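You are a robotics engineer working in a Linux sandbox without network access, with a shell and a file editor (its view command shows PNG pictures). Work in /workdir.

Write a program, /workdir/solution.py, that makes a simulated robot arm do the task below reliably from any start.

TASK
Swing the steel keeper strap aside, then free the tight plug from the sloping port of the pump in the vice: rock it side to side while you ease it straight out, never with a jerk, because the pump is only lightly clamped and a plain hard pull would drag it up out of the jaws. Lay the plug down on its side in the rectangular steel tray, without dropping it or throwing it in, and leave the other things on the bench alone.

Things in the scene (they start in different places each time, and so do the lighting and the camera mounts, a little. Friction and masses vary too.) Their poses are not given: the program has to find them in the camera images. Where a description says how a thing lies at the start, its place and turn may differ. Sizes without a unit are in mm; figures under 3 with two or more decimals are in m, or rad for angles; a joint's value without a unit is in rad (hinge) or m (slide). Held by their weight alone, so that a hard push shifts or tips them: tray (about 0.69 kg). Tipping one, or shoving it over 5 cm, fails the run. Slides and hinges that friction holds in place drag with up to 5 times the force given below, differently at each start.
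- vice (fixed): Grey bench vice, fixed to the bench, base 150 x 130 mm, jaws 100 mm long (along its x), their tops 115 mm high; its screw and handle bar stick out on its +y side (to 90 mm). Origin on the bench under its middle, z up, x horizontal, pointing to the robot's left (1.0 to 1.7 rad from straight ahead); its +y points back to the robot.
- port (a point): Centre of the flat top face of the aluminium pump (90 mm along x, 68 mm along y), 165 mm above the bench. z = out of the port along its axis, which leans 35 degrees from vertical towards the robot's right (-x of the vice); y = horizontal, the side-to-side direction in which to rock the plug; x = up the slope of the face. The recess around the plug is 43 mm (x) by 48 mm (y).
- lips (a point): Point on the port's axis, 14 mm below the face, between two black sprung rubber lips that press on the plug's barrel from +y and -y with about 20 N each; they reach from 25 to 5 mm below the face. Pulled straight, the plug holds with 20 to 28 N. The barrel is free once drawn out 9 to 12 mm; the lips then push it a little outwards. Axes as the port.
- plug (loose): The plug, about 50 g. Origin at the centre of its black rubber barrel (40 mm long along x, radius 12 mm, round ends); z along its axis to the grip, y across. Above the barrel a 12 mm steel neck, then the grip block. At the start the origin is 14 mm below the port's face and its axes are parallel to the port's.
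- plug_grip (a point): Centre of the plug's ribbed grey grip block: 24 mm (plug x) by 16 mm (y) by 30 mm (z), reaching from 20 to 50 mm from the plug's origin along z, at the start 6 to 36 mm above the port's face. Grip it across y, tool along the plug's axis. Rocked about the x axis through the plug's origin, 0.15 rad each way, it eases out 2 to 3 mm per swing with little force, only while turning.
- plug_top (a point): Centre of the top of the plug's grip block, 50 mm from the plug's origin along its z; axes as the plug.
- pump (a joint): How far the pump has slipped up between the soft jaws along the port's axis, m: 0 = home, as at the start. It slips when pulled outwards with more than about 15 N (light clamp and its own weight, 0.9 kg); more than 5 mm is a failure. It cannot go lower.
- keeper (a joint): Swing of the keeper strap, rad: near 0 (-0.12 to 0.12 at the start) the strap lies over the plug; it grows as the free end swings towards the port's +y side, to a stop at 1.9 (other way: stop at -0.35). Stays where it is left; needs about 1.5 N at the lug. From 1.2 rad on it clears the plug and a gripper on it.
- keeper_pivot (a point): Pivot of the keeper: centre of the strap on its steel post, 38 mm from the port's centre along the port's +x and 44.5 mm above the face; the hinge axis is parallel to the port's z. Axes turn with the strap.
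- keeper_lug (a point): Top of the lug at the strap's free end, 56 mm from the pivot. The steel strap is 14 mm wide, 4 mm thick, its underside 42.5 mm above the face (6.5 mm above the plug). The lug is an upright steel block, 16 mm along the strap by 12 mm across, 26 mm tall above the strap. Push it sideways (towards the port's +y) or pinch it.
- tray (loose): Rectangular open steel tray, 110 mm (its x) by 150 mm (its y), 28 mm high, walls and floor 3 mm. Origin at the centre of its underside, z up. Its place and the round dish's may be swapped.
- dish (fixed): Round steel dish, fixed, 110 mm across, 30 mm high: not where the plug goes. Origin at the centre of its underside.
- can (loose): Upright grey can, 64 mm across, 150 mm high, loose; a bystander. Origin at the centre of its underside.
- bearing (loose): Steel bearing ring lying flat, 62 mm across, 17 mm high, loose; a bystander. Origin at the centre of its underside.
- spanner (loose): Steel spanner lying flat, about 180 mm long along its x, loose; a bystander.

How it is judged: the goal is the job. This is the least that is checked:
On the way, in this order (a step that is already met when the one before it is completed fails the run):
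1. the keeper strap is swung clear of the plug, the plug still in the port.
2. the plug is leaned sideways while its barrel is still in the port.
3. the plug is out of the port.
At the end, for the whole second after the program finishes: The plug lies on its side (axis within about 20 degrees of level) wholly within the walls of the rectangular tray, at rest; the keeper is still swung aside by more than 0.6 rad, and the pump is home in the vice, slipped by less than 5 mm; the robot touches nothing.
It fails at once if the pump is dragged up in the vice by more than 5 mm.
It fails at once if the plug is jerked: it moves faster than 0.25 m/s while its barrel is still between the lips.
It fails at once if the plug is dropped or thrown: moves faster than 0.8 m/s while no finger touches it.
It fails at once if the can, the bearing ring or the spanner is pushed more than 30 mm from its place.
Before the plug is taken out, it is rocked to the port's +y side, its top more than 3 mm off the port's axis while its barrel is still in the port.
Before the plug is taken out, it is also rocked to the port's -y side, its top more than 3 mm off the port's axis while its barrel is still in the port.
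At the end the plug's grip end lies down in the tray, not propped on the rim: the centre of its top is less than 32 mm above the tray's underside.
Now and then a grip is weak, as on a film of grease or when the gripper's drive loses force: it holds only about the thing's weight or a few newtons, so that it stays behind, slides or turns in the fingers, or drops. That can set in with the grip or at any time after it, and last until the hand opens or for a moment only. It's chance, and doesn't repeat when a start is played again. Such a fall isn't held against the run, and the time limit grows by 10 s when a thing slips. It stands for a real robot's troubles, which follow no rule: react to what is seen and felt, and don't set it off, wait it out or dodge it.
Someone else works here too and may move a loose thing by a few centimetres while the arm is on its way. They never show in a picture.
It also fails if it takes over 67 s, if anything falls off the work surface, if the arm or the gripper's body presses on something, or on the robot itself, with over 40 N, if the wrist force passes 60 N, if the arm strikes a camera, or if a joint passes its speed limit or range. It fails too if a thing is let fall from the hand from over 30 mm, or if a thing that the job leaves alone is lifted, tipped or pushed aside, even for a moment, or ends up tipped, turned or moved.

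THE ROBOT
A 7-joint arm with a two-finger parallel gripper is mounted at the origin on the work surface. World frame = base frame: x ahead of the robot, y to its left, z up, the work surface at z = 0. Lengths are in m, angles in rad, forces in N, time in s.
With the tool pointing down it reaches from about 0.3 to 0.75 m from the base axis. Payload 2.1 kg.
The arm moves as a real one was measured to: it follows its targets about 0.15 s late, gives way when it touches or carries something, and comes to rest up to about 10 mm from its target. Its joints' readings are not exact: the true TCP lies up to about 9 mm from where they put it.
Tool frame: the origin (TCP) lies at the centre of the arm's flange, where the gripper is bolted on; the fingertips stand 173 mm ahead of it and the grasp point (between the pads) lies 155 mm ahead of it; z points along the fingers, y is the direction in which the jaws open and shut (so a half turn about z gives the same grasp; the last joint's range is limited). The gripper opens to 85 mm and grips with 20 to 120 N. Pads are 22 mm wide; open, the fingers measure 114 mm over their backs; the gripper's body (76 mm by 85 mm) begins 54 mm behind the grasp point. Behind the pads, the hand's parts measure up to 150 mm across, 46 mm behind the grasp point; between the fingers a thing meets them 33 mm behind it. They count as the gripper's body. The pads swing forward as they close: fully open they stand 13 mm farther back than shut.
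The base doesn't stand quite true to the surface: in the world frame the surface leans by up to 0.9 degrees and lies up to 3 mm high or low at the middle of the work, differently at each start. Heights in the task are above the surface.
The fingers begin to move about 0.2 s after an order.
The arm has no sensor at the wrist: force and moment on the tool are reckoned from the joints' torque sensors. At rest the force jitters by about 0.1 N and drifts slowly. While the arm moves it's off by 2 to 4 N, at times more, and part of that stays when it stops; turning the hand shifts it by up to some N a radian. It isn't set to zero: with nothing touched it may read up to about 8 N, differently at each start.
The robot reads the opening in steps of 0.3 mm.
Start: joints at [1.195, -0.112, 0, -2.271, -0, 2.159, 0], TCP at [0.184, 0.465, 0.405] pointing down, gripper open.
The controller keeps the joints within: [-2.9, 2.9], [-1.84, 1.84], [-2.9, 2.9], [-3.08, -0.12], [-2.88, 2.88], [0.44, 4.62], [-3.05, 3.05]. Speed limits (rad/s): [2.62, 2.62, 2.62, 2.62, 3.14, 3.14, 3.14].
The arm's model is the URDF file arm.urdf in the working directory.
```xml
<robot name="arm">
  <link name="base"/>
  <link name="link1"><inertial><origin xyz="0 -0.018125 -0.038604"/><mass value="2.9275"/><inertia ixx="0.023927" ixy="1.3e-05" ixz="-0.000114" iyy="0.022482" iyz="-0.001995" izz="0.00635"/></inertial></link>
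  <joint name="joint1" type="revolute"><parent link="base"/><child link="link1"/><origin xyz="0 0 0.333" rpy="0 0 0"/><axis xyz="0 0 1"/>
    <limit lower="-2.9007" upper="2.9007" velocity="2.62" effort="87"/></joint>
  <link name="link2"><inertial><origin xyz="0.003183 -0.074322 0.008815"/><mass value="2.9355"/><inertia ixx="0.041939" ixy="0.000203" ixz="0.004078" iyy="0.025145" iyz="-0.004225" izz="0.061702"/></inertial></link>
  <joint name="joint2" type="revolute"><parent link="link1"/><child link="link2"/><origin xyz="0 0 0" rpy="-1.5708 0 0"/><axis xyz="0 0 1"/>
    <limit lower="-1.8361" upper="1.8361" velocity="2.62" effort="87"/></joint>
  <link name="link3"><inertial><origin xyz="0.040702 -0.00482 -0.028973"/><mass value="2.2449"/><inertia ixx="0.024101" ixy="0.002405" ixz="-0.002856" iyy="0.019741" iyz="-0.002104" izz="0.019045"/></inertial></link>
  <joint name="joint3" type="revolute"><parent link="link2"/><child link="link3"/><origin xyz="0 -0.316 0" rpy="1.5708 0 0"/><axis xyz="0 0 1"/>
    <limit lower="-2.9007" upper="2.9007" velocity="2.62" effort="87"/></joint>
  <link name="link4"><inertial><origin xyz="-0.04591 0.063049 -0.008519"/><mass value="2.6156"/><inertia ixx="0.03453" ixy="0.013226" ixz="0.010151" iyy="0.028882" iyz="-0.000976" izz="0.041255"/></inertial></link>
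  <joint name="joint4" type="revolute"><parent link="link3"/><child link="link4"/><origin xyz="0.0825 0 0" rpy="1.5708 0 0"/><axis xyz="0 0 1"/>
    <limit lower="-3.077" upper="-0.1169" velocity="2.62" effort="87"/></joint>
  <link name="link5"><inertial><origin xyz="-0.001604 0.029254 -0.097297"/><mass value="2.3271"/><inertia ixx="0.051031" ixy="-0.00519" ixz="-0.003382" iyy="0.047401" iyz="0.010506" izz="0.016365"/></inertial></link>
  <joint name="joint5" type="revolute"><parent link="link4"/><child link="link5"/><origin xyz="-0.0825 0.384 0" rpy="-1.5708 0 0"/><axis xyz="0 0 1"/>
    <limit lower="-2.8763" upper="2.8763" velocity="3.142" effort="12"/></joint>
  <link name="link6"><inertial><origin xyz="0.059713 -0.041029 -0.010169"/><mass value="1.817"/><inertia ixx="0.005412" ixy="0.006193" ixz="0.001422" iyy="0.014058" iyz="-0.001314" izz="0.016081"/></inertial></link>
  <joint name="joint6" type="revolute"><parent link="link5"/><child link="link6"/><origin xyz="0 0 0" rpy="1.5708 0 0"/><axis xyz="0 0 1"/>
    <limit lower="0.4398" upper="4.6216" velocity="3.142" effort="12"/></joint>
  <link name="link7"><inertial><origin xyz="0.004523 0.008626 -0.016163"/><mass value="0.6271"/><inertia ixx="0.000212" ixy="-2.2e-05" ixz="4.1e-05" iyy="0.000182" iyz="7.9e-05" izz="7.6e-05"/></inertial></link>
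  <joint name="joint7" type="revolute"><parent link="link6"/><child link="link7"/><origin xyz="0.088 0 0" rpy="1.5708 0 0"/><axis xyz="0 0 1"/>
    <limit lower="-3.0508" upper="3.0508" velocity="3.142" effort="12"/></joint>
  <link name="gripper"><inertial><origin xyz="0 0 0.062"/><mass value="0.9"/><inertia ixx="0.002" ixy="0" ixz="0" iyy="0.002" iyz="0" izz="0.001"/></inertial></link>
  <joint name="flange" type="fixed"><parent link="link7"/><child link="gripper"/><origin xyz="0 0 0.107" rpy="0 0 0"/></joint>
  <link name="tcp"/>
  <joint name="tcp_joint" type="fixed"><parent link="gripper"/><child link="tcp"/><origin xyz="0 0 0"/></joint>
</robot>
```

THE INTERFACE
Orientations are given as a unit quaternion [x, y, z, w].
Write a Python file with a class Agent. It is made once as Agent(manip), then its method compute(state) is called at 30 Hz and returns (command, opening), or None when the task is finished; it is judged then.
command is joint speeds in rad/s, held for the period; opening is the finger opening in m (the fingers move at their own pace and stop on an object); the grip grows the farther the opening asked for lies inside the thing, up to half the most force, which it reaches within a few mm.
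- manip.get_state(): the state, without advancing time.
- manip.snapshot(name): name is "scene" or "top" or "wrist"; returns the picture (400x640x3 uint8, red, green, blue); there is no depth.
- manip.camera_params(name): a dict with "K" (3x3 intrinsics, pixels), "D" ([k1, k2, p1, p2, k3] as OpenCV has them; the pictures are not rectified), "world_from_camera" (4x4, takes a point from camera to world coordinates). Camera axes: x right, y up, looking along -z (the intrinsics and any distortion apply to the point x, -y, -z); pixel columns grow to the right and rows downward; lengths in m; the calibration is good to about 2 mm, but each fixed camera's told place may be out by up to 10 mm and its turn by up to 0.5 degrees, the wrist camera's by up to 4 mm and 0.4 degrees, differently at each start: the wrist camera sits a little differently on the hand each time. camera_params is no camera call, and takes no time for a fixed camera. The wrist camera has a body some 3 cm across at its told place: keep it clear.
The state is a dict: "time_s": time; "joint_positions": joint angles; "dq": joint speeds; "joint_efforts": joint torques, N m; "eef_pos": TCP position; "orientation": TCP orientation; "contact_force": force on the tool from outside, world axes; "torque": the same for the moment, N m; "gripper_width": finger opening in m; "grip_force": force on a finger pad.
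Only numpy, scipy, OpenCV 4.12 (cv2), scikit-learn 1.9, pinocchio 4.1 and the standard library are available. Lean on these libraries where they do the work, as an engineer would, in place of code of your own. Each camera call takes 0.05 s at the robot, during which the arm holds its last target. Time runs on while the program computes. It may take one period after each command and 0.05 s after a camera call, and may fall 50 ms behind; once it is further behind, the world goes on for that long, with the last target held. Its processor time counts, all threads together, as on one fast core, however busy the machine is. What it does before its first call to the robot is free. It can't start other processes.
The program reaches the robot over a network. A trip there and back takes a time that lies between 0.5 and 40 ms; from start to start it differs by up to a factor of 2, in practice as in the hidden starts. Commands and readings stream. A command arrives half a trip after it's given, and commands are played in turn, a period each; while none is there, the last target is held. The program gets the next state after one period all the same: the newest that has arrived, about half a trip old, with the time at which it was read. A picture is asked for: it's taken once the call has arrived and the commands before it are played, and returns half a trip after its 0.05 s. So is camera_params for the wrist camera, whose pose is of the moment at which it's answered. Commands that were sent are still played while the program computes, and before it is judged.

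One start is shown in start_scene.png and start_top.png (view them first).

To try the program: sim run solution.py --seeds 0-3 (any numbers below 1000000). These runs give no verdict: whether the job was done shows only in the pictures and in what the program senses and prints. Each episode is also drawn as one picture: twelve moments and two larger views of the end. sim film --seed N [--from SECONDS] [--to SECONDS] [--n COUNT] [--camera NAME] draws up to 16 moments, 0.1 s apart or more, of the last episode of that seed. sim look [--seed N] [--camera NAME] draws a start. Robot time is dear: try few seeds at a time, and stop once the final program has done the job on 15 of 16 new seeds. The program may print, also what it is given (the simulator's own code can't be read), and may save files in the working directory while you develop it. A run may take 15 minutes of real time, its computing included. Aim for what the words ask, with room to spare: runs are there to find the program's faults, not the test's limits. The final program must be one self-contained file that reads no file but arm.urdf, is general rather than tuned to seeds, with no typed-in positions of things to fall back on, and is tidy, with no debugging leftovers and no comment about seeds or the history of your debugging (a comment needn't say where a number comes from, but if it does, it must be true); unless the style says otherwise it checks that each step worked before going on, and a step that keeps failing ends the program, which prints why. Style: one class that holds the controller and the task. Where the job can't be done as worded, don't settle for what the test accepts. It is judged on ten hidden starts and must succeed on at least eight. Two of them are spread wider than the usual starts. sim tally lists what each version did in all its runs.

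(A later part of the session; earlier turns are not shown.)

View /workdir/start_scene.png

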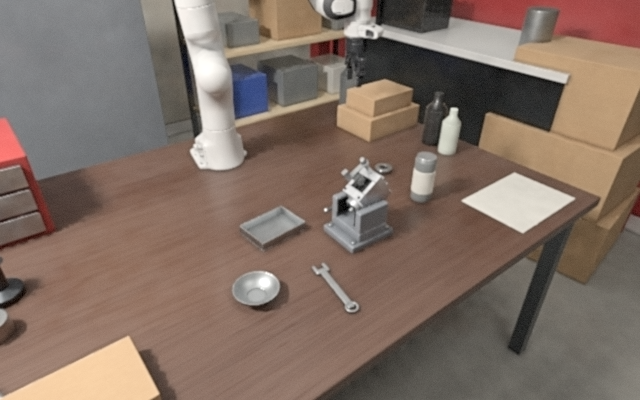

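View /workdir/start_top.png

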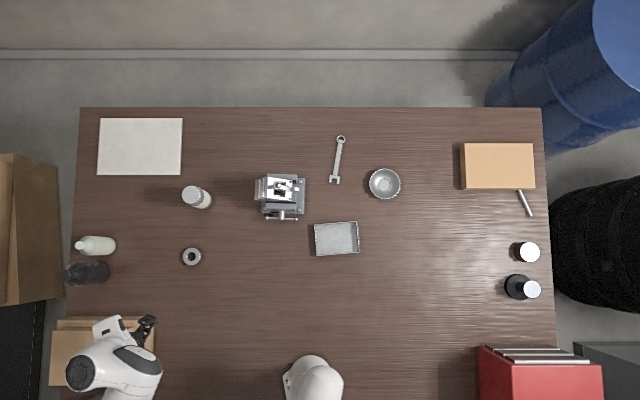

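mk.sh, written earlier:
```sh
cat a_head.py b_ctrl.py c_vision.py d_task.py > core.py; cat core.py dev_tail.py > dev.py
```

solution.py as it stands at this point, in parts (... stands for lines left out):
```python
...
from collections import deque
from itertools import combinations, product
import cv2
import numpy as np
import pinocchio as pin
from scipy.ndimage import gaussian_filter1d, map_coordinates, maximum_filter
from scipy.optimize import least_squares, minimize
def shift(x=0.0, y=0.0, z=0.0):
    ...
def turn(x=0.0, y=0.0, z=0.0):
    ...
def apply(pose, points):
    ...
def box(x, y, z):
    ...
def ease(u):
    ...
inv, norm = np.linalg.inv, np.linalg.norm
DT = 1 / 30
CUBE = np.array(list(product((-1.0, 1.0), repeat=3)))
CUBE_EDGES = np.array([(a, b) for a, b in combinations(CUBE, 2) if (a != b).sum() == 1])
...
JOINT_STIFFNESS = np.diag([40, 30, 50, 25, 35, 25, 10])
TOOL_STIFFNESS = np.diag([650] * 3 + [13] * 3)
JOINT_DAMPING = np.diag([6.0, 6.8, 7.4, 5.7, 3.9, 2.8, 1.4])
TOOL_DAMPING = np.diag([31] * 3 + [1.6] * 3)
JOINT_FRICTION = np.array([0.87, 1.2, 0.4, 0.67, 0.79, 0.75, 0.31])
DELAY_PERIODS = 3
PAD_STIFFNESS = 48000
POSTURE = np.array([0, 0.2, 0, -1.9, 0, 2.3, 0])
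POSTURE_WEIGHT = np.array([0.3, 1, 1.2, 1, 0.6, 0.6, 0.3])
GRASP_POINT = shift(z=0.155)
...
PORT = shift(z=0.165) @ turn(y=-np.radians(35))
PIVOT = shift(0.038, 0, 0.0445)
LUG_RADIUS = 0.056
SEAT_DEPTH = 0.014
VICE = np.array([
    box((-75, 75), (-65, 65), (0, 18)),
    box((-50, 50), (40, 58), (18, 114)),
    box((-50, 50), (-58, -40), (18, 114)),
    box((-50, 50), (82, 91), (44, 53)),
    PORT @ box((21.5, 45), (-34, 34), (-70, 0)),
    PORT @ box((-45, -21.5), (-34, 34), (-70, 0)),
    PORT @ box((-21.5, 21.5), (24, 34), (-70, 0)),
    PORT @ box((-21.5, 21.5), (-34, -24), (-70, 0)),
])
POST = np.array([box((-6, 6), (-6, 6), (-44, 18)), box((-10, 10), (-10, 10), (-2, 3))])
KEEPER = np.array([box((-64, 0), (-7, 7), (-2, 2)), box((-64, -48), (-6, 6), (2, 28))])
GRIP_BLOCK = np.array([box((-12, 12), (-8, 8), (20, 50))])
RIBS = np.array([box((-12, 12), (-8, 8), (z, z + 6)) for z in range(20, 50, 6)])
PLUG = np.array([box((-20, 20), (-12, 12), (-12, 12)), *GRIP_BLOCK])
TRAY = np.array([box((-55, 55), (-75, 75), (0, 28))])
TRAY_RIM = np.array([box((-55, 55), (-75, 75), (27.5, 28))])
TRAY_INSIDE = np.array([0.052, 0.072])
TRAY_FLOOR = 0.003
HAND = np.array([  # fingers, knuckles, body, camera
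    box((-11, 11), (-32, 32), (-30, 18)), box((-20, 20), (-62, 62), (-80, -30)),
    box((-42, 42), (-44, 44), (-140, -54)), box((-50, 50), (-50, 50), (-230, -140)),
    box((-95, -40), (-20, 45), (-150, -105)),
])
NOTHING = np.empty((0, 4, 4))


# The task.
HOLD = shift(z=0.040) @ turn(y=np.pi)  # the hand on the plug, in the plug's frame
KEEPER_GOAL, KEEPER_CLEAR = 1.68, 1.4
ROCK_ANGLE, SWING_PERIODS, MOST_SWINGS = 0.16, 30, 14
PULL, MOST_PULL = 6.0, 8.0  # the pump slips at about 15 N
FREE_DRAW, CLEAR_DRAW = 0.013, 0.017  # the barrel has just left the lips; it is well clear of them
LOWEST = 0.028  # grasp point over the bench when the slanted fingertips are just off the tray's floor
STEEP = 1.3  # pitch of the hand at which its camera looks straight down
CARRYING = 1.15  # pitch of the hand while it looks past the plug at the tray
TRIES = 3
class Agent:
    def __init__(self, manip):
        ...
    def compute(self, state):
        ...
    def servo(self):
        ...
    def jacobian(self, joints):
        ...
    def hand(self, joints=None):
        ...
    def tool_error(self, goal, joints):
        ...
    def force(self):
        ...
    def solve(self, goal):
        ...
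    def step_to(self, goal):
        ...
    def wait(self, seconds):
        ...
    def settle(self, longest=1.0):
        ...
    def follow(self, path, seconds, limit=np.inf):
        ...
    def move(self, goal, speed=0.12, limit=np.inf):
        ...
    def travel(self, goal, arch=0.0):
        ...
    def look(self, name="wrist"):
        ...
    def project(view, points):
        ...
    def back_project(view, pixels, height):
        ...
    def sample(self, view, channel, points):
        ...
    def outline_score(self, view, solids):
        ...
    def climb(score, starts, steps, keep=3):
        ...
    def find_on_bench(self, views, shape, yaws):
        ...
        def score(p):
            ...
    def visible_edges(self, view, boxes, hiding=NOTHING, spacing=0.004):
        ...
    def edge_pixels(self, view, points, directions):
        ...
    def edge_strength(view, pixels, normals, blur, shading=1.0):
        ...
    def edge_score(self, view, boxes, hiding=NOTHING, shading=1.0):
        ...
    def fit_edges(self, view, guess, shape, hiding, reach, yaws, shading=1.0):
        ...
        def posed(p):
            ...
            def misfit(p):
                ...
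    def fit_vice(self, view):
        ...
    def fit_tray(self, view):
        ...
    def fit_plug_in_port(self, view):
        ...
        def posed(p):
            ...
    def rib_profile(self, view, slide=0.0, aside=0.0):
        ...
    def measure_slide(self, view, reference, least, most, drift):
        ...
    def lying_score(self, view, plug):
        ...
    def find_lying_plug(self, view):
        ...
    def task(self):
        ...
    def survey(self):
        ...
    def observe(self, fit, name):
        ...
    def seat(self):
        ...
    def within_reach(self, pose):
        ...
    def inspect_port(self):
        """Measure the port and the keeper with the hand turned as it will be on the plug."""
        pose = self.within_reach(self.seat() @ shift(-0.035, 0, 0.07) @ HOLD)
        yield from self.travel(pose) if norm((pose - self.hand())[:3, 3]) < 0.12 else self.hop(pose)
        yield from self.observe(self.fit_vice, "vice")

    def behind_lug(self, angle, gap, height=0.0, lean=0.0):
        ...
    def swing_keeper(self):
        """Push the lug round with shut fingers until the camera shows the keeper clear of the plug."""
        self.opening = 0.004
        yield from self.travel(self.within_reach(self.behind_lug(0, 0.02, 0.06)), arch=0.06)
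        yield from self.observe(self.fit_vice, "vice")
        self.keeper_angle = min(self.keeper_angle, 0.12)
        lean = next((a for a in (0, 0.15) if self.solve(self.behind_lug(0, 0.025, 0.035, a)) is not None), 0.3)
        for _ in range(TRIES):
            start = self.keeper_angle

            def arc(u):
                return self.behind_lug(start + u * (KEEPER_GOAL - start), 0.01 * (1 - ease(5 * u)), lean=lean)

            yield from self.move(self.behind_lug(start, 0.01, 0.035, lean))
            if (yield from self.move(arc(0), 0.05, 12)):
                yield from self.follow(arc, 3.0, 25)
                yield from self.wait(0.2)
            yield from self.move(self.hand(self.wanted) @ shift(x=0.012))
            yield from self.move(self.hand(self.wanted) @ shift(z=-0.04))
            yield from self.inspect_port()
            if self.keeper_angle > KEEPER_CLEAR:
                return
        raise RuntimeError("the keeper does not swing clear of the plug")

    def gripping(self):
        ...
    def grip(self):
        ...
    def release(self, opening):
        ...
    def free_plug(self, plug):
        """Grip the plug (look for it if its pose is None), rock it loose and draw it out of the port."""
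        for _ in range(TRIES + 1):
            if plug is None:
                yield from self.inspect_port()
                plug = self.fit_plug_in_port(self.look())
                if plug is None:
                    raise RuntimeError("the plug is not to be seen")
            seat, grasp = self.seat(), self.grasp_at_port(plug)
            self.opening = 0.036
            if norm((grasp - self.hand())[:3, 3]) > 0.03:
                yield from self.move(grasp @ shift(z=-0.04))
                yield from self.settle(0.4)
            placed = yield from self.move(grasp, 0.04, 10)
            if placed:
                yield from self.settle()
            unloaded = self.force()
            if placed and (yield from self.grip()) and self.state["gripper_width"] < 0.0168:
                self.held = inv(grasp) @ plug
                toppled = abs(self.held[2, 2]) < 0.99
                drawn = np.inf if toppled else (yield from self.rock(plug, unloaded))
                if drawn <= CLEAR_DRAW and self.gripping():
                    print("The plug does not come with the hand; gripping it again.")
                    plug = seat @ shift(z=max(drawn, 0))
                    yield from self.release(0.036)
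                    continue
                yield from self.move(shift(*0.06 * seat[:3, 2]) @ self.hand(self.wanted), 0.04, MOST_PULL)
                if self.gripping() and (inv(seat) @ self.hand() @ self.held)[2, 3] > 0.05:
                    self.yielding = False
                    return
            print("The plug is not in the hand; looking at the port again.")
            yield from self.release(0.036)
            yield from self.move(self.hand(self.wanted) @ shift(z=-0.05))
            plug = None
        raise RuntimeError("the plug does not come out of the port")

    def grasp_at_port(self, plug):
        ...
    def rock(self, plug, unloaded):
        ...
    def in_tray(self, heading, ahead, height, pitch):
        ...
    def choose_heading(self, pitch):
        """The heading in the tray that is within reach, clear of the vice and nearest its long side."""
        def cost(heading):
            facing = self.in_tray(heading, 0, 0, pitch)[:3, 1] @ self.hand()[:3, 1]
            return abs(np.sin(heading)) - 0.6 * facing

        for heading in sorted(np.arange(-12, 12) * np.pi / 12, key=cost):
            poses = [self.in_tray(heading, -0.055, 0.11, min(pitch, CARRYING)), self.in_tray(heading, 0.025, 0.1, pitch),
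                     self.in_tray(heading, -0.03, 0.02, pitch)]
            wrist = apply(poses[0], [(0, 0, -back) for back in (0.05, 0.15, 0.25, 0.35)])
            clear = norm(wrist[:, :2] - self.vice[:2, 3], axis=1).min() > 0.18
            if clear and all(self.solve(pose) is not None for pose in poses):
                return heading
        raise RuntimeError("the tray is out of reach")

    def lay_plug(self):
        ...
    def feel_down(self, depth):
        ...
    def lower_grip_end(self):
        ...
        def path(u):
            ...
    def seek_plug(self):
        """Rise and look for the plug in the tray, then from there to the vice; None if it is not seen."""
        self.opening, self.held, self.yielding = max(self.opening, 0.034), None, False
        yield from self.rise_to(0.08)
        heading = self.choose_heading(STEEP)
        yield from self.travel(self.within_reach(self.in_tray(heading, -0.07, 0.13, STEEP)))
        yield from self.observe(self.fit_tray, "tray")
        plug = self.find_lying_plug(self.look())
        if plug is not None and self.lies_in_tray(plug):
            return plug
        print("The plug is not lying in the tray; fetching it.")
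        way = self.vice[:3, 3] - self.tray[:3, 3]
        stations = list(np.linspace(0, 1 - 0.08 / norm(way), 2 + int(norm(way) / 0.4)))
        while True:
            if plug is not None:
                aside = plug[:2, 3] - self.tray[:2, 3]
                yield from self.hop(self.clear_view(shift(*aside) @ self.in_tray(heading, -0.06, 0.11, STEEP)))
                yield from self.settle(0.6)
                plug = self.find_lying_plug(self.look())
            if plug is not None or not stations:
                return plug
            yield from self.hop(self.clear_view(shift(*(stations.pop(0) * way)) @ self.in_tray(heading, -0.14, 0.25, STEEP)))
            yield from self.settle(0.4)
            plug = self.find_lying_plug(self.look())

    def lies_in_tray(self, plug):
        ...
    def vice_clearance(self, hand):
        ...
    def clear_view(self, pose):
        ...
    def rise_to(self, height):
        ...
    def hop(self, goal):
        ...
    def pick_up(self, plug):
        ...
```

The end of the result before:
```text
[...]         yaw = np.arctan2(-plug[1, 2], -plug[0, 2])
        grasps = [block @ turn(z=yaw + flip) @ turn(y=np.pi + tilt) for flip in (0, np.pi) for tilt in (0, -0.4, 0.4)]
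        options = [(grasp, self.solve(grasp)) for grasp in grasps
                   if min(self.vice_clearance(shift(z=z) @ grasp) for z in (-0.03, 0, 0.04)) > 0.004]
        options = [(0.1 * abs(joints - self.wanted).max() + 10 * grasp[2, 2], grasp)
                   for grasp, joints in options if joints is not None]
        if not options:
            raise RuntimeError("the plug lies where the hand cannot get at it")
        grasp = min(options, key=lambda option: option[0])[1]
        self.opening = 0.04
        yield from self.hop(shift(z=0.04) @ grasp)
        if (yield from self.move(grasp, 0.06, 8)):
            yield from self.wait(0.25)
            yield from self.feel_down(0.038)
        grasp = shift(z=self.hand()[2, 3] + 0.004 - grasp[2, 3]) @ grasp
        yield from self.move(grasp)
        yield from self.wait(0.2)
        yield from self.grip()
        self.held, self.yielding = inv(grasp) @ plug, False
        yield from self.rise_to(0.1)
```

```bash
cd /workdir; python - <<'E'
import re
s=open('d_task.py').read()
s=s.replace('''min(pitch, CARRYING)), self.in_tray(heading, 0.025, 0.1, pitch),
                     self''','''min(pitch, CARRYING)),
                     self.in_tray(heading, 0.025, 0.1, pitch), self''')
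s=s.replace('''            yield from self.hop(self.clear_view(shift(*(stations.pop(0) * way)) @ self.in_tray(heading, -0.14, 0.25, STEEP)))
''','''            aside = stations.pop(0) * way
            yield from self.hop(self.clear_view(shift(*aside) @ self.in_tray(heading, -0.14, 0.25, STEEP)))
''').replace("self.travel(self.within_reach(self.in_tray(heading, -0.07","self.hop(self.clear_view(self.in_tray(heading, -0.07")
s=s.replace('''        yield from self.travel(pose) if norm((pose - self.hand())[:3, 3]) < 0.12 else self.hop(pose)
''','''        nearby = norm((pose - self.hand())[:3, 3]) < 0.12
        yield from (self.travel(pose) if nearby else self.hop(pose))
''').replace('self.state["gripper_width"] < 0.0168','self.state["gripper_width"] < WIDEST_GRIP').replace("min(self.keeper_angle, 0.12)\n","min(self.keeper_angle, 0.12)  # it starts no farther round than this\n")
parts=re.split(r'(?m)^(?=    def )',s)[1:];P={re.match(r'    def (\w+)',p)[1]:p.rstrip()+'\n\n' for p in parts}
H=lambda n:'    # '+'-'*(72-len(n))+' '+n+'\n\n'
order=[('getting about','within_reach vice_clearance clear_view rise_to hop feel_down gripping grip release observe'),
('task','task survey seat inspect_port behind_lug swing_keeper free_plug grasp_at_port rock in_tray choose_heading lay_plug lower_grip_end lies_in_tray seek_plug pick_up')]
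out=''.join(H(n)+''.join(P.pop(k) for k in l.split()) for n,l in order);assert not P
open('d_task.py','w').write(out.rstrip()+'\n')
s=open('a_head.py').read().replace("KEEPER_GOAL,","WIDEST_GRIP = 0.0168  # any wider, and the pads are not flat on the grip block\nKEEPER_GOAL,");open('a_head.py','w').write(s)
E
sh mk.sh; awk 'length>120{print FILENAME": "FNR}' solution.py; sed -n '1,/getting about/p' solution.py | sed -n '45,110p;235,460p'; sim run solution.py --seeds 1000-1003
```

```text

DT = 1 / 30
CUBE = np.array(list(product((-1.0, 1.0), repeat=3)))
CUBE_EDGES = np.array([(a, b) for a, b in combinations(CUBE, 2) if (a != b).sum() == 1])

# The arm as a spring and damper with dry friction in its joints.
JOINT_STIFFNESS = np.diag([40, 30, 50, 25, 35, 25, 10])
TOOL_STIFFNESS = np.diag([650] * 3 + [13] * 3)
JOINT_DAMPING = np.diag([6.0, 6.8, 7.4, 5.7, 3.9, 2.8, 1.4])
TOOL_DAMPING = np.diag([31] * 3 + [1.6] * 3)
JOINT_FRICTION = np.array([0.87, 1.2, 0.4, 0.67, 0.79, 0.75, 0.31])
DELAY_PERIODS = 3
PAD_STIFFNESS = 48000
POSTURE = np.array([0, 0.2, 0, -1.9, 0, 2.3, 0])
POSTURE_WEIGHT = np.array([0.3, 1, 1.2, 1, 0.6, 0.6, 0.3])
GRASP_POINT = shift(z=0.155)

# Shapes, each in its own frame. PORT is given in the vice's frame, PIVOT in the port's.
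PORT = shift(z=0.165) @ turn(y=-np.radians(35))
PIVOT = shift(0.038, 0, 0.0445)
LUG_RADIUS = 0.056
SEAT_DEPTH = 0.014
VICE = np.array([
    box((-75, 75), (-65, 65), (0, 18)),
    box((-50, 50), (40, 58), (18, 114)),
    box((-50, 50), (-58, -40), (18, 114)),
    box((-50, 50), (82, 91), (44, 53)),
    PORT @ box((21.5, 45), (-34, 34), (-70, 0)),
    PORT @ box((-45, -21.5), (-34, 34), (-70, 0)),
    PORT @ box((-21.5, 21.5), (24, 34), (-70, 0)),
    PORT @ box((-21.5, 21.5), (-34, -24), (-70, 0)),
])
POST = np.array([box((-6, 6), (-6, 6), (-44, 18)), box((-10, 10), (-10, 10), (-2, 3))])
KEEPER = np.array([box((-64, 0), (-7, 7), (-2, 2)), box((-64, -48), (-6, 6), (2, 28))])
GRIP_BLOCK = np.array([box((-12, 12), (-8, 8), (20, 50))])
RIBS = np.array([box((-12, 12), (-8, 8), (z, z + 6)) for z in range(20, 50, 6)])
PLUG = np.array([box((-20, 20), (-12, 12), (-12, 12)), *GRIP_BLOCK])
TRAY = np.array([box((-55, 55), (-75, 75), (0, 28))])
TRAY_RIM = np.array([box((-55, 55), (-75, 75), (27.5, 28))])
TRAY_INSIDE = np.array([0.052, 0.072])
TRAY_FLOOR = 0.003
HAND = np.array([  # fingers, knuckles, body, camera
    box((-11, 11), (-32, 32), (-30, 18)), box((-20, 20), (-62, 62), (-80, -30)),
    box((-42, 42), (-44, 44), (-140, -54)), box((-50, 50), (-50, 50), (-230, -140)),
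    box((-95, -40), (-20, 45), (-150, -105)),
])
NOTHING = np.empty((0, 4, 4))


# The task.
HOLD = shift(z=0.040) @ turn(y=np.pi)  # the hand on the plug, in the plug's frame
WIDEST_GRIP = 0.0168  # any wider, and the pads are not flat on the grip block
KEEPER_GOAL, KEEPER_CLEAR = 1.68, 1.4
ROCK_ANGLE, SWING_PERIODS, MOST_SWINGS = 0.16, 30, 14
PULL, MOST_PULL = 6.0, 8.0  # the pump slips at about 15 N
FREE_DRAW, CLEAR_DRAW = 0.013, 0.017  # the barrel has just left the lips; it is well clear of them
LOWEST = 0.028  # grasp point over the bench when the slanted fingertips are just off the tray's floor
STEEP = 1.3  # pitch of the hand at which its camera looks straight down
CARRYING = 1.15  # pitch of the hand while it looks past the plug at the tray
TRIES = 3


class Agent:
    def __init__(self, manip):
        self.manip = manip
        self.model = pin.buildModelFromUrdf("arm.urdf")
        if end is None:
            raise RuntimeError(f"the place {goal[:3, 3].round(2)} is out of reach")
        distance = norm(goal[:3, 3] - self.hand(start)[:3, 3])
        seconds = max(abs(end - start).max() / 0.8, distance / 0.28) + 0.5
        up = np.linalg.pinv(self.jacobian((start + end) / 2))[:, 2]
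        for u in ease(np.linspace(0, 1, round(seconds / DT) + 1)[1:]):
            self.wanted = np.clip(start + u * (end - start) + 4 * u * (1 - u) * arch * up, *self.limits)
            yield

    # ------------------------------------------------------------------ vision

    def look(self, name="wrist"):
        """Take a picture; return it with its calibration and the hand's parts that hide things."""
        image = self.manip.snapshot(name).astype(np.float32)
        view = dict(self.manip.camera_params(name))
        smooth = cv2.GaussianBlur(image, (0, 0), 0.7)
        view["light"] = smooth.mean(2)
        view["red"] = smooth[..., 0] - smooth[..., 1]
        redness = view["red"] / (view["light"] + 10)
        wood = np.clip(np.percentile(redness[::8, ::8], 75), 0.09, 0.18)
        view["grey"] = np.clip((0.7 - redness / float(wood)) / 0.45, 0, 1)
        view["dark"] = -np.log(view["light"] + 30)
        gap = 500 * self.state["gripper_width"]
        tip = 19 - 13 * (gap / 42.5) ** 2
        view["hand"] = view["world_from_camera"] @ self.camera_from_hand if name == "wrist" else self.hand()
        view["in_the_way"] = view["hand"] @ np.array([
            box((-14, 14), (gap - 2, gap + 16), (-35, tip)),
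            box((-14, 14), (-gap - 16, 2 - gap), (-35, tip)),
            box((-21, 21), (-75, 75), (-70, -35)),
            *(NOTHING if self.held is None else self.held @ PLUG),
        ])
        return view

    @staticmethod
    def project(view, points):
        local = apply(inv(view["world_from_camera"]), points).reshape(-1, 3) * [1, -1, -1]
        return cv2.projectPoints(local, np.zeros(3), np.zeros(3), view["K"], view["D"])[0][:, 0]

    @staticmethod
    def back_project(view, pixels, height):
        """Where the rays through these pixels meet the level plane at this height."""
        flat = cv2.undistortPoints(np.array(pixels, float).reshape(-1, 1, 2), view["K"], view["D"])[:, 0]
        camera = view["world_from_camera"]
        rays = (np.c_[flat, np.ones(len(flat))] * [1, -1, -1]) @ camera[:3, :3].T
        return camera[:3, 3] + rays * (height - camera[2, 3]) / rays[:, 2:]

    def sample(self, view, channel, points):
        """A channel of the picture at these points in the world."""
        pixels = self.project(view, points)
        return map_coordinates(view[channel], pixels.T[::-1], order=1, mode="nearest").reshape(points.shape[:-1])

    def outline_score(self, view, solids):
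        """How much greyer the picture is inside the outline of convex solids than around it."""
        outlines = [self.project(view, points) for points in solids]
        pixels = np.vstack(outlines)
        left, top = np.maximum(pixels.min(0) - 6, 0).astype(int)
        right, bottom = np.maximum(pixels.max(0) + 7, 0).astype(int)
        patch = view["grey"][top:bottom, left:right]
        if min(patch.shape) < 8:
            return 0.0
        inside = np.zeros(patch.shape, np.uint8)
        for outline in outlines:
            hull = cv2.convexHull(((outline - (left, top)) * 16).astype(np.int32))
            cv2.fillConvexPoly(inside, hull, 1, shift=4)
        around = cv2.dilate(inside, np.ones((9, 9), np.uint8)) - inside
        return cv2.mean(patch, inside)[0] - cv2.mean(patch, around)[0]

    @staticmethod
    def climb(score, starts, steps, keep=3):
        """Refine the best few starts, taking steps as the scale; return the best parameters and score."""
        simplex = np.vstack([np.zeros(len(steps)), np.eye(len(steps))])
        fits = [minimize(lambda p: -score(p * steps), start, method="Nelder-Mead",
                         options=dict(initial_simplex=start + simplex, xatol=0.15, fatol=2e-3, maxfev=70))
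                for start in np.array(sorted(starts, key=score)[-keep:]) / steps]
        best = min(fits, key=lambda fit: fit.fun)
        return best.x * steps, -best.fun

    def find_on_bench(self, views, shape, yaws):
        """Scores and rough poses for a grey shape on the wooden bench; views[0] proposes the places."""
        depth = cv2.distanceTransform((views[0]["grey"] > 0.5).astype(np.uint8), cv2.DIST_L2, 5)
        depth = cv2.GaussianBlur(depth, (0, 0), 3)
        peaks = np.argwhere((depth == maximum_filter(depth, 21)) & (depth > 4))
        places = [self.back_project(views[0], peak[::-1], shape[:, 2, 3].mean())[0] for peak in peaks]
        starts = [[(x, y, yaw) for yaw in yaws] for x, y, _ in places if x > 0.2 and np.hypot(x, y) < 0.9]

        def score(p):
            solids = [apply(part, CUBE) for part in shift(p[0], p[1]) @ turn(z=p[2]) @ shape]
            return np.mean([self.outline_score(view, solids) for view in views])

        starts.sort(key=lambda group: max(map(score, group)))
        fits = [self.climb(score, group, [0.015, 0.015, 0.2], 2) for group in starts[-4:]]
        return [(best, shift(x, y) @ turn(z=yaw)) for (x, y, yaw), best in fits if best > 0.3]

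    def visible_edges(self, view, boxes, hiding=NOTHING, spacing=0.004):
        """Points on the edges of boxes that the camera can see, and the edges' directions."""
        ends = np.vstack([apply(part, CUBE_EDGES) for part in boxes])
        spans = ends[:, 1] - ends[:, 0]
        counts = (norm(spans, axis=1) / spacing).astype(int)
        shares = np.concatenate([(np.arange(n) + 0.5) / max(n, 1) for n in counts])
        spans = np.repeat(spans, counts, 0)
        points = np.repeat(ends[:, 0], counts, 0) + shares[:, None] * spans
        pixels = self.project(view, points)
        seen = ((pixels > 3) & (pixels < np.array(view["light"].shape[::-1]) - 4)).all(1)
        for to_cube in inv(np.vstack([boxes, hiding, view["in_the_way"]])):
            start = apply(to_cube, points)
            ray = apply(to_cube, view["world_from_camera"][:3, 3]) - start + 1e-12
            near, far = np.sort([(-0.99 - start) / ray, (0.99 - start) / ray], axis=0)
            seen &= np.maximum(near.max(1), 0) > far.min(1)
        return points[seen], spans[seen] / norm(spans[seen], axis=1, keepdims=True)

    def edge_pixels(self, view, points, directions):
        """Pixels of edge points and the edges' unit normals in the picture."""
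        pixels = self.project(view, points)
        along = self.project(view, points + 1e-3 * directions) - pixels
        return pixels, along[:, ::-1] * [1, -1] / (norm(along, axis=1, keepdims=True) + 1e-9)

    @staticmethod
    def edge_strength(view, pixels, normals, blur, shading=1.0):
        """From 1 at a clear edge with the given normal to -1 at one across it.

        shading is the weight of edges in brightness beside those in colour.
        """
        if (blur, shading) not in view:
            slopes = [(cv2.Sobel(c, -1, 1, 0) + 1j * cv2.Sobel(c, -1, 0, 1)) / 8
                      for c in (shading * view["light"], 2 * view["red"])]
            power = sum(abs(s) ** 2 for s in slopes)
            field = sum(s * s for s in slopes) / (power + 8 * np.sqrt(power) + 9)
            view[blur, shading] = [cv2.GaussianBlur(f.copy(), (0, 0), blur) for f in (field.real, field.imag)]
        cos2, sin2 = (map_coordinates(f, [pixels[..., 1], pixels[..., 0]], order=1) for f in view[blur, shading])
        nx, ny = normals.T
        return cos2 * (nx * nx - ny * ny) + sin2 * 2 * nx * ny

    def edge_score(self, view, boxes, hiding=NOTHING, shading=1.0):
        """Mean strength of the picture's edges along the visible edges of boxes."""
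        points, directions = self.visible_edges(view, boxes, hiding, 0.003)
        if len(points) < 10:
            return 0.0
        return self.edge_strength(view, *self.edge_pixels(view, points, directions), 1.0, shading).mean()

    def fit_edges(self, view, guess, shape, hiding, reach, yaws, shading=1.0):
        """Pose and score of a shape standing on the bench within reach pixels of a guess."""
        points, directions = self.visible_edges(view, guess @ shape, guess @ hiding, 0.008)
        if len(points) < 12:
            return guess, 0.0
        offsets = np.array(list(product(range(-reach, reach + 1, 3), repeat=2)))
        trials = []
        for yaw in yaws:
            motion = guess @ turn(z=yaw) @ inv(guess)
            pixels, normals = self.edge_pixels(view, apply(motion, points), directions @ motion[:3, :3].T)
            scores = self.edge_strength(view, pixels + offsets[:, None], normals, 2.0, shading).mean(1)
            trials.append((scores.max(), yaw + np.arctan2(guess[1, 0], guess[0, 0]), scores.argmax()))
        _, yaw, best = max(trials)
        middle = points.mean(0)
        moved = self.back_project(view, self.project(view, middle) + offsets[best], middle[2])[0]
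        start = shift(*(guess[:3, 3] + moved - middle)[:2]) @ turn(z=yaw)

        def posed(p):
            return start @ shift(*p[:3]) @ turn(*p[3:])

        spread = np.array([0.02, 0.02, 0.003, 0.004, 0.004, 0.1])
        change = np.array([0, 0, guess[2, 3], 0, 0, 0])
        for window in (6, 4, 3, 2, 2):
            pose = posed(change)
            points, directions = self.visible_edges(view, pose @ shape, pose @ hiding)
            if len(points) < 24:
                return guess, 0.0
            pixels, normals = self.edge_pixels(view, points, directions)
            steps = np.linspace(-window, window, 25)[:, None]
            strength = self.edge_strength(view, pixels + steps[..., None] * normals, normals, 0.5, shading)
            strength *= np.exp(-0.5 * (steps / window) ** 2)
            step = steps[strength.argmax(0)]
            found = pixels + step * normals
            weight = strength.max(0).clip(0) / np.hypot(1, 2 * step[:, 0] / window)
            local = apply(inv(pose), points)

            def misfit(p):
                across = ((self.project(view, apply(posed(p), local)) - found) * normals).sum(1)
                return np.r_[weight * across, p / spread]

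            change = least_squares(misfit, change, x_scale=spread, max_nfev=5).x
        pose = posed(change)
        return pose, self.edge_score(view, pose @ shape, pose @ hiding, shading)

    def fit_vice(self, view):
        """Update the vice's pose and the keeper's angle from a wrist picture; False if not seen."""
        hiding = PORT @ np.vstack([PIVOT @ POST, PIVOT @ turn(z=-self.keeper_angle) @ KEEPER,
                                   shift(z=-SEAT_DEPTH) @ GRIP_BLOCK, [box((-22, 22), (-24, 24), (-70, -5))]])
        vice, score = self.fit_edges(view, self.vice, VICE, hiding, 45, np.linspace(-0.12, 0.12, 7))
        if score < 0.2:
            return False
        self.vice, pivot = vice, vice @ PORT @ PIVOT
        self.keeper_angle = max(np.arange(-0.35, 1.92, 0.025),
                                key=lambda a: self.edge_score(view, pivot @ turn(z=-a) @ KEEPER, pivot @ POST))
        return True

    def fit_tray(self, view):
        """Update the tray's pose from a wrist picture; False if it is not seen."""
        tray, score = self.fit_edges(view, self.tray, TRAY_RIM, NOTHING, 75, np.linspace(-0.3, 0.3, 9), 0.15)
        if score < 0.2:
            return False
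        self.tray = tray
        return True

    def fit_plug_in_port(self, view):
        """The plug's pose at the port, seated, leaning or toppled down the slope; None if it is not there."""
        seat = self.seat()
        hiding = self.vice @ PORT @ PIVOT @ POST

        def posed(p):
            return seat @ shift(p[0] * np.sin(p[3]), 0, p[1]) @ turn(x=p[2]) @ turn(y=p[3])

        starts = [*product([0], np.linspace(0, 0.015, 6), np.linspace(-0.42, 0.42, 13), [0]),
                  *product((-0.008, -0.004, 0, 0.004, 0.008), (0.016, 0.022), (-0.25, 0, 0.25), (-1.0, -1.25, -1.5))]
        best, score = self.climb(lambda p: self.edge_score(view, posed(p) @ RIBS, hiding),
                                 starts, [0.002, 0.002, 0.04, 0.04])
        if abs(best[3]) < 0.3:  # upright, so the recess holds it true along the slope
            best = (0, best[1], best[2], 0)
        return posed(best) if score > 0.27 else None

    def rib_profile(self, view, slide=0.0, aside=0.0):
        """Edge contrast along a line up the held grip block and over its top, had it slid like this."""
        side = [(0.012, 0, z) for z in np.arange(0.026, 0.05, 0.0005)]
        top = [(x, 0, 0.05) for x in np.arange(0.012, -0.016, -0.0004)]
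        points = np.array(side + top)[:, None] + np.linspace((0, -0.003, 0), (0, 0.003, 0), 9)
        shade = self.sample(view, "dark", apply(view["hand"] @ shift(aside, 0, slide) @ inv(HOLD), points)).mean(1)
        return np.tanh(np.diff(shade) / 0.03)
seed 1000: ran (37.36 s, 1.71 s of it while the program computed)
  peaks (forces smoothed over 0.04 s; joint_speed as a share of its limit): {'wrist_N': 5.75, 'joint_speed': 0.42}; upsets: ['tray was moved 30 mm at 4.4 s']
  printed:
    The plug lies in the tray after 35.8 s.
seed 1001: ran (38.01 s, 1.72 s of it while the program computed)
  peaks (forces smoothed over 0.04 s; joint_speed as a share of its limit): {'wrist_N': 9.26, 'joint_speed': 0.42}; upsets: ['tray was moved 31 mm at 24.8 s']
  printed:
    The plug lies in the tray after 36.5 s.
seed 1002: ran (37.23 s, 1.68 s of it while the program computed)
  peaks (forces smoothed over 0.04 s; joint_speed as a share of its limit): {'wrist_N': 8.57, 'joint_speed': 0.39}
  printed:
    The plug lies in the tray after 35.7 s.
seed 1003: ran (37.89 s, 1.74 s of it while the program computed)
  peaks (forces smoothed over 0.04 s; joint_speed as a share of its limit): {'wrist_N': 10.67, 'joint_speed': 0.37}; upsets: ['tray was moved 34 mm at 24.8 s']
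  printed:
    The plug lies in the tray after 36.4 s.
seed 1000 drawn, picture: /workdir/pics/film_22_1000.png
seed 1001 drawn, picture: /workdir/pics/film_22_1001.png
seed 1002 drawn, picture: /workdir/pics/film_22_1002.png
seed 1003 drawn, picture: /workdir/pics/film_22_1003.png
4 run
```

```bash
cd /workdir; sim film --seed 1003 --from 30.2 --to 35.2 --n 12 --camera wrist | tee f.txt; cp $(grep -o '/workdir.*png' f.txt) m2.png; sim run solution.py --seeds 1004-1009 | grep -v drawn
```

View /workdir/m2.png

```text
picture: /workdir/pics/part_0_1003.png
seed 1004: ran (37.96 s, 1.69 s of it while the program computed)
  peaks (forces smoothed over 0.04 s; joint_speed as a share of its limit): {'wrist_N': 10.37, 'joint_speed': 0.43}; upsets: ['tray was moved 32 mm at 24.9 s']
  printed:
    The plug lies in the tray after 36.5 s.
seed 1005: ran (37.91 s, 1.76 s of it while the program computed)
  peaks (forces smoothed over 0.04 s; joint_speed as a share of its limit): {'wrist_N': 7.11, 'joint_speed': 0.38}
  printed:
    The plug lies in the tray after 36.4 s.
seed 1006: ran (37.78 s, 1.71 s of it while the program computed)
  peaks (forces smoothed over 0.04 s; joint_speed as a share of its limit): {'wrist_N': 9.88, 'joint_speed': 0.41}; upsets: ['tray was moved 27 mm at 24.6 s']
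  printed:
    The plug lies in the tray after 36.3 s.
seed 1007: ran (38.43 s, 1.77 s of it while the program computed)
  peaks (forces smoothed over 0.04 s; joint_speed as a share of its limit): {'wrist_N': 7.29, 'joint_speed': 0.38}; upsets: ['tray was moved 19 mm at 25.4 s']
  printed:
    The plug lies in the tray after 36.9 s.
seed 1008: ran (38.74 s, 1.72 s of it while the program computed)
  peaks (forces smoothed over 0.04 s; joint_speed as a share of its limit): {'wrist_N': 7.04, 'joint_speed': 0.37}; upsets: ['tray was moved 19 mm at 25.6 s']
  printed:
    The plug lies in the tray after 37.2 s.
seed 1009: ran (38.21 s, 1.72 s of it while the program computed)
  peaks (forces smoothed over 0.04 s; joint_speed as a share of its limit): {'wrist_N': 10.31, 'joint_speed': 0.37}; upsets: ['tray was moved 32 mm at 25.1 s']
  printed:
    The plug lies in the tray after 36.7 s.
6 run
```

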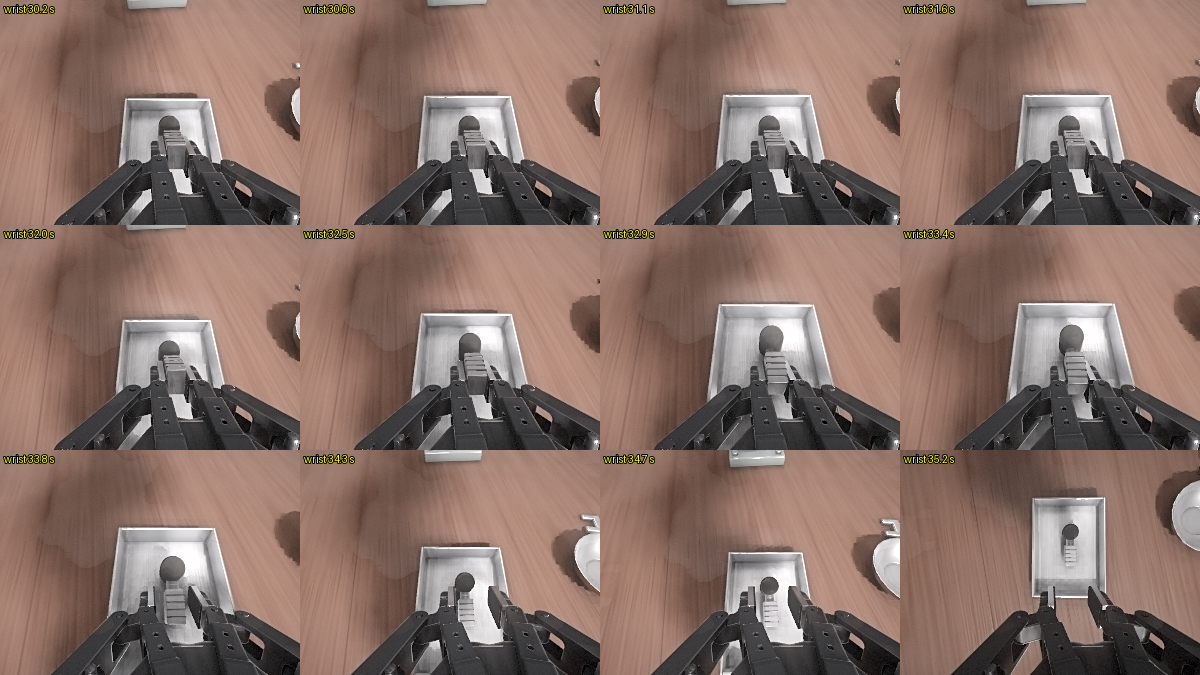

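```bash
cd /workdir; sim run solution.py --seeds 1010-1015 | grep -v drawn; python - <<'E'
import cv2,glob,numpy as np
o=[]
for s in range(1000,1016):
    im=cv2.imread(sorted(glob.glob(f'pics/film_*_{s}.png'))[-1])[675:]
    a=np.hstack([im[40:340,220:440],im[110:410,700:1100]]);cv2.putText(a,str(s),(4,18),0,.6,(0,255,255),2);o.append(a)
o+=[o[0]*0]*2
cv2.imwrite('m.png',np.vstack([np.hstack(o[i:i+3]) for i in range(0,18,3)]))
E
sim tally
```

View /workdir/m.png

```text
seed 1010: ran (37.26 s, 1.72 s of it while the program computed)
  peaks (forces smoothed over 0.04 s; joint_speed as a share of its limit): {'wrist_N': 7.5, 'joint_speed': 0.43}
  printed:
    The plug lies in the tray after 35.8 s.
seed 1011: ran (38.67 s, 1.73 s of it while the program computed)
  peaks (forces smoothed over 0.04 s; joint_speed as a share of its limit): {'wrist_N': 6.47, 'joint_speed': 0.39}; upsets: ['tray was moved 32 mm at 25.9 s']
  printed:
    The plug lies in the tray after 37.1 s.
seed 1012: ran (42.58 s, 1.77 s of it while the program computed)
  peaks (forces smoothed over 0.04 s; joint_speed as a share of its limit): {'wrist_N': 25.58, 'joint_speed': 0.38}
  printed:
    The plug does not come with the hand; gripping it again.
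    The plug lies in the tray after 41.1 s.
seed 1013: ran (38.33 s, 1.73 s of it while the program computed)
  peaks (forces smoothed over 0.04 s; joint_speed as a share of its limit): {'wrist_N': 6.94, 'joint_speed': 0.41}; upsets: ['tray was moved 30 mm at 25.5 s']
  printed:
    The plug lies in the tray after 36.8 s.
seed 1014: ran (38.59 s, 1.69 s of it while the program computed)
  peaks (forces smoothed over 0.04 s; joint_speed as a share of its limit): {'wrist_N': 11.32, 'joint_speed': 0.38}
  printed:
    The plug lies in the tray after 37.1 s.
seed 1015: ran (37.96 s, 1.77 s of it while the program computed)
  peaks (forces smoothed over 0.04 s; joint_speed as a share of its limit): {'wrist_N': 9.75, 'joint_speed': 0.38}; upsets: ['tray was moved 29 mm at 24.5 s']
  printed:
    The plug lies in the tray after 36.4 s.
6 run
version 1, p0.py: 2 runs, on seeds 0-1; peak wrist force 0 N, highest fall 0 mm, largest shift of a thing to be left alone 0 mm
version 2, p1.py: 3 runs, on seeds 0-2; peak wrist force 4 N, highest fall 0 mm, largest shift of a thing to be left alone 0 mm
version 3, dev.py: 1 runs, on seeds 2; peak wrist force 10 N, highest fall 0 mm, largest shift of a thing to be left alone 0 mm
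version 4, dev.py: 2 runs, on seeds 0-1; peak wrist force 14 N, highest fall 0 mm, largest shift of a thing to be left alone 0 mm
version 5, dev.py: 4 runs, on seeds 3-6; peak wrist force 10 N, highest fall 0 mm, largest shift of a thing to be left alone 0 mm
version 6, dev_weak.py: 1 runs, on seeds 4; peak wrist force 7 N, highest fall 0 mm, largest shift of a thing to be left alone 0 mm
version 7, dev_drop.py: 1 runs, on seeds 1; peak wrist force 10 N, highest fall 156 mm, largest shift of a thing to be left alone 0 mm
version 8, dev_topple.py: 1 runs, on seeds 7; peak wrist force 14 N, highest fall 0 mm, largest shift of a thing to be left alone 0 mm
version 9, dev_weak.py: 1 runs, on seeds 8; peak wrist force 7 N, highest fall 0 mm, largest shift of a thing to be left alone 0 mm
version 10, dev_weakcarry.py: 1 runs, on seeds 227; peak wrist force 9 N, highest fall 164 mm, largest shift of a thing to be left alone 0 mm
version 11, dev.py: 1 runs, on seeds 216; peak wrist force 9 N, highest fall 0 mm, largest shift of a thing to be left alone 0 mm
version 12, solution.py as it stands: 16 runs, on seeds 1000-1015; peak wrist force 26 N, highest fall 0 mm, largest shift of a thing to be left alone 0 mm
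```

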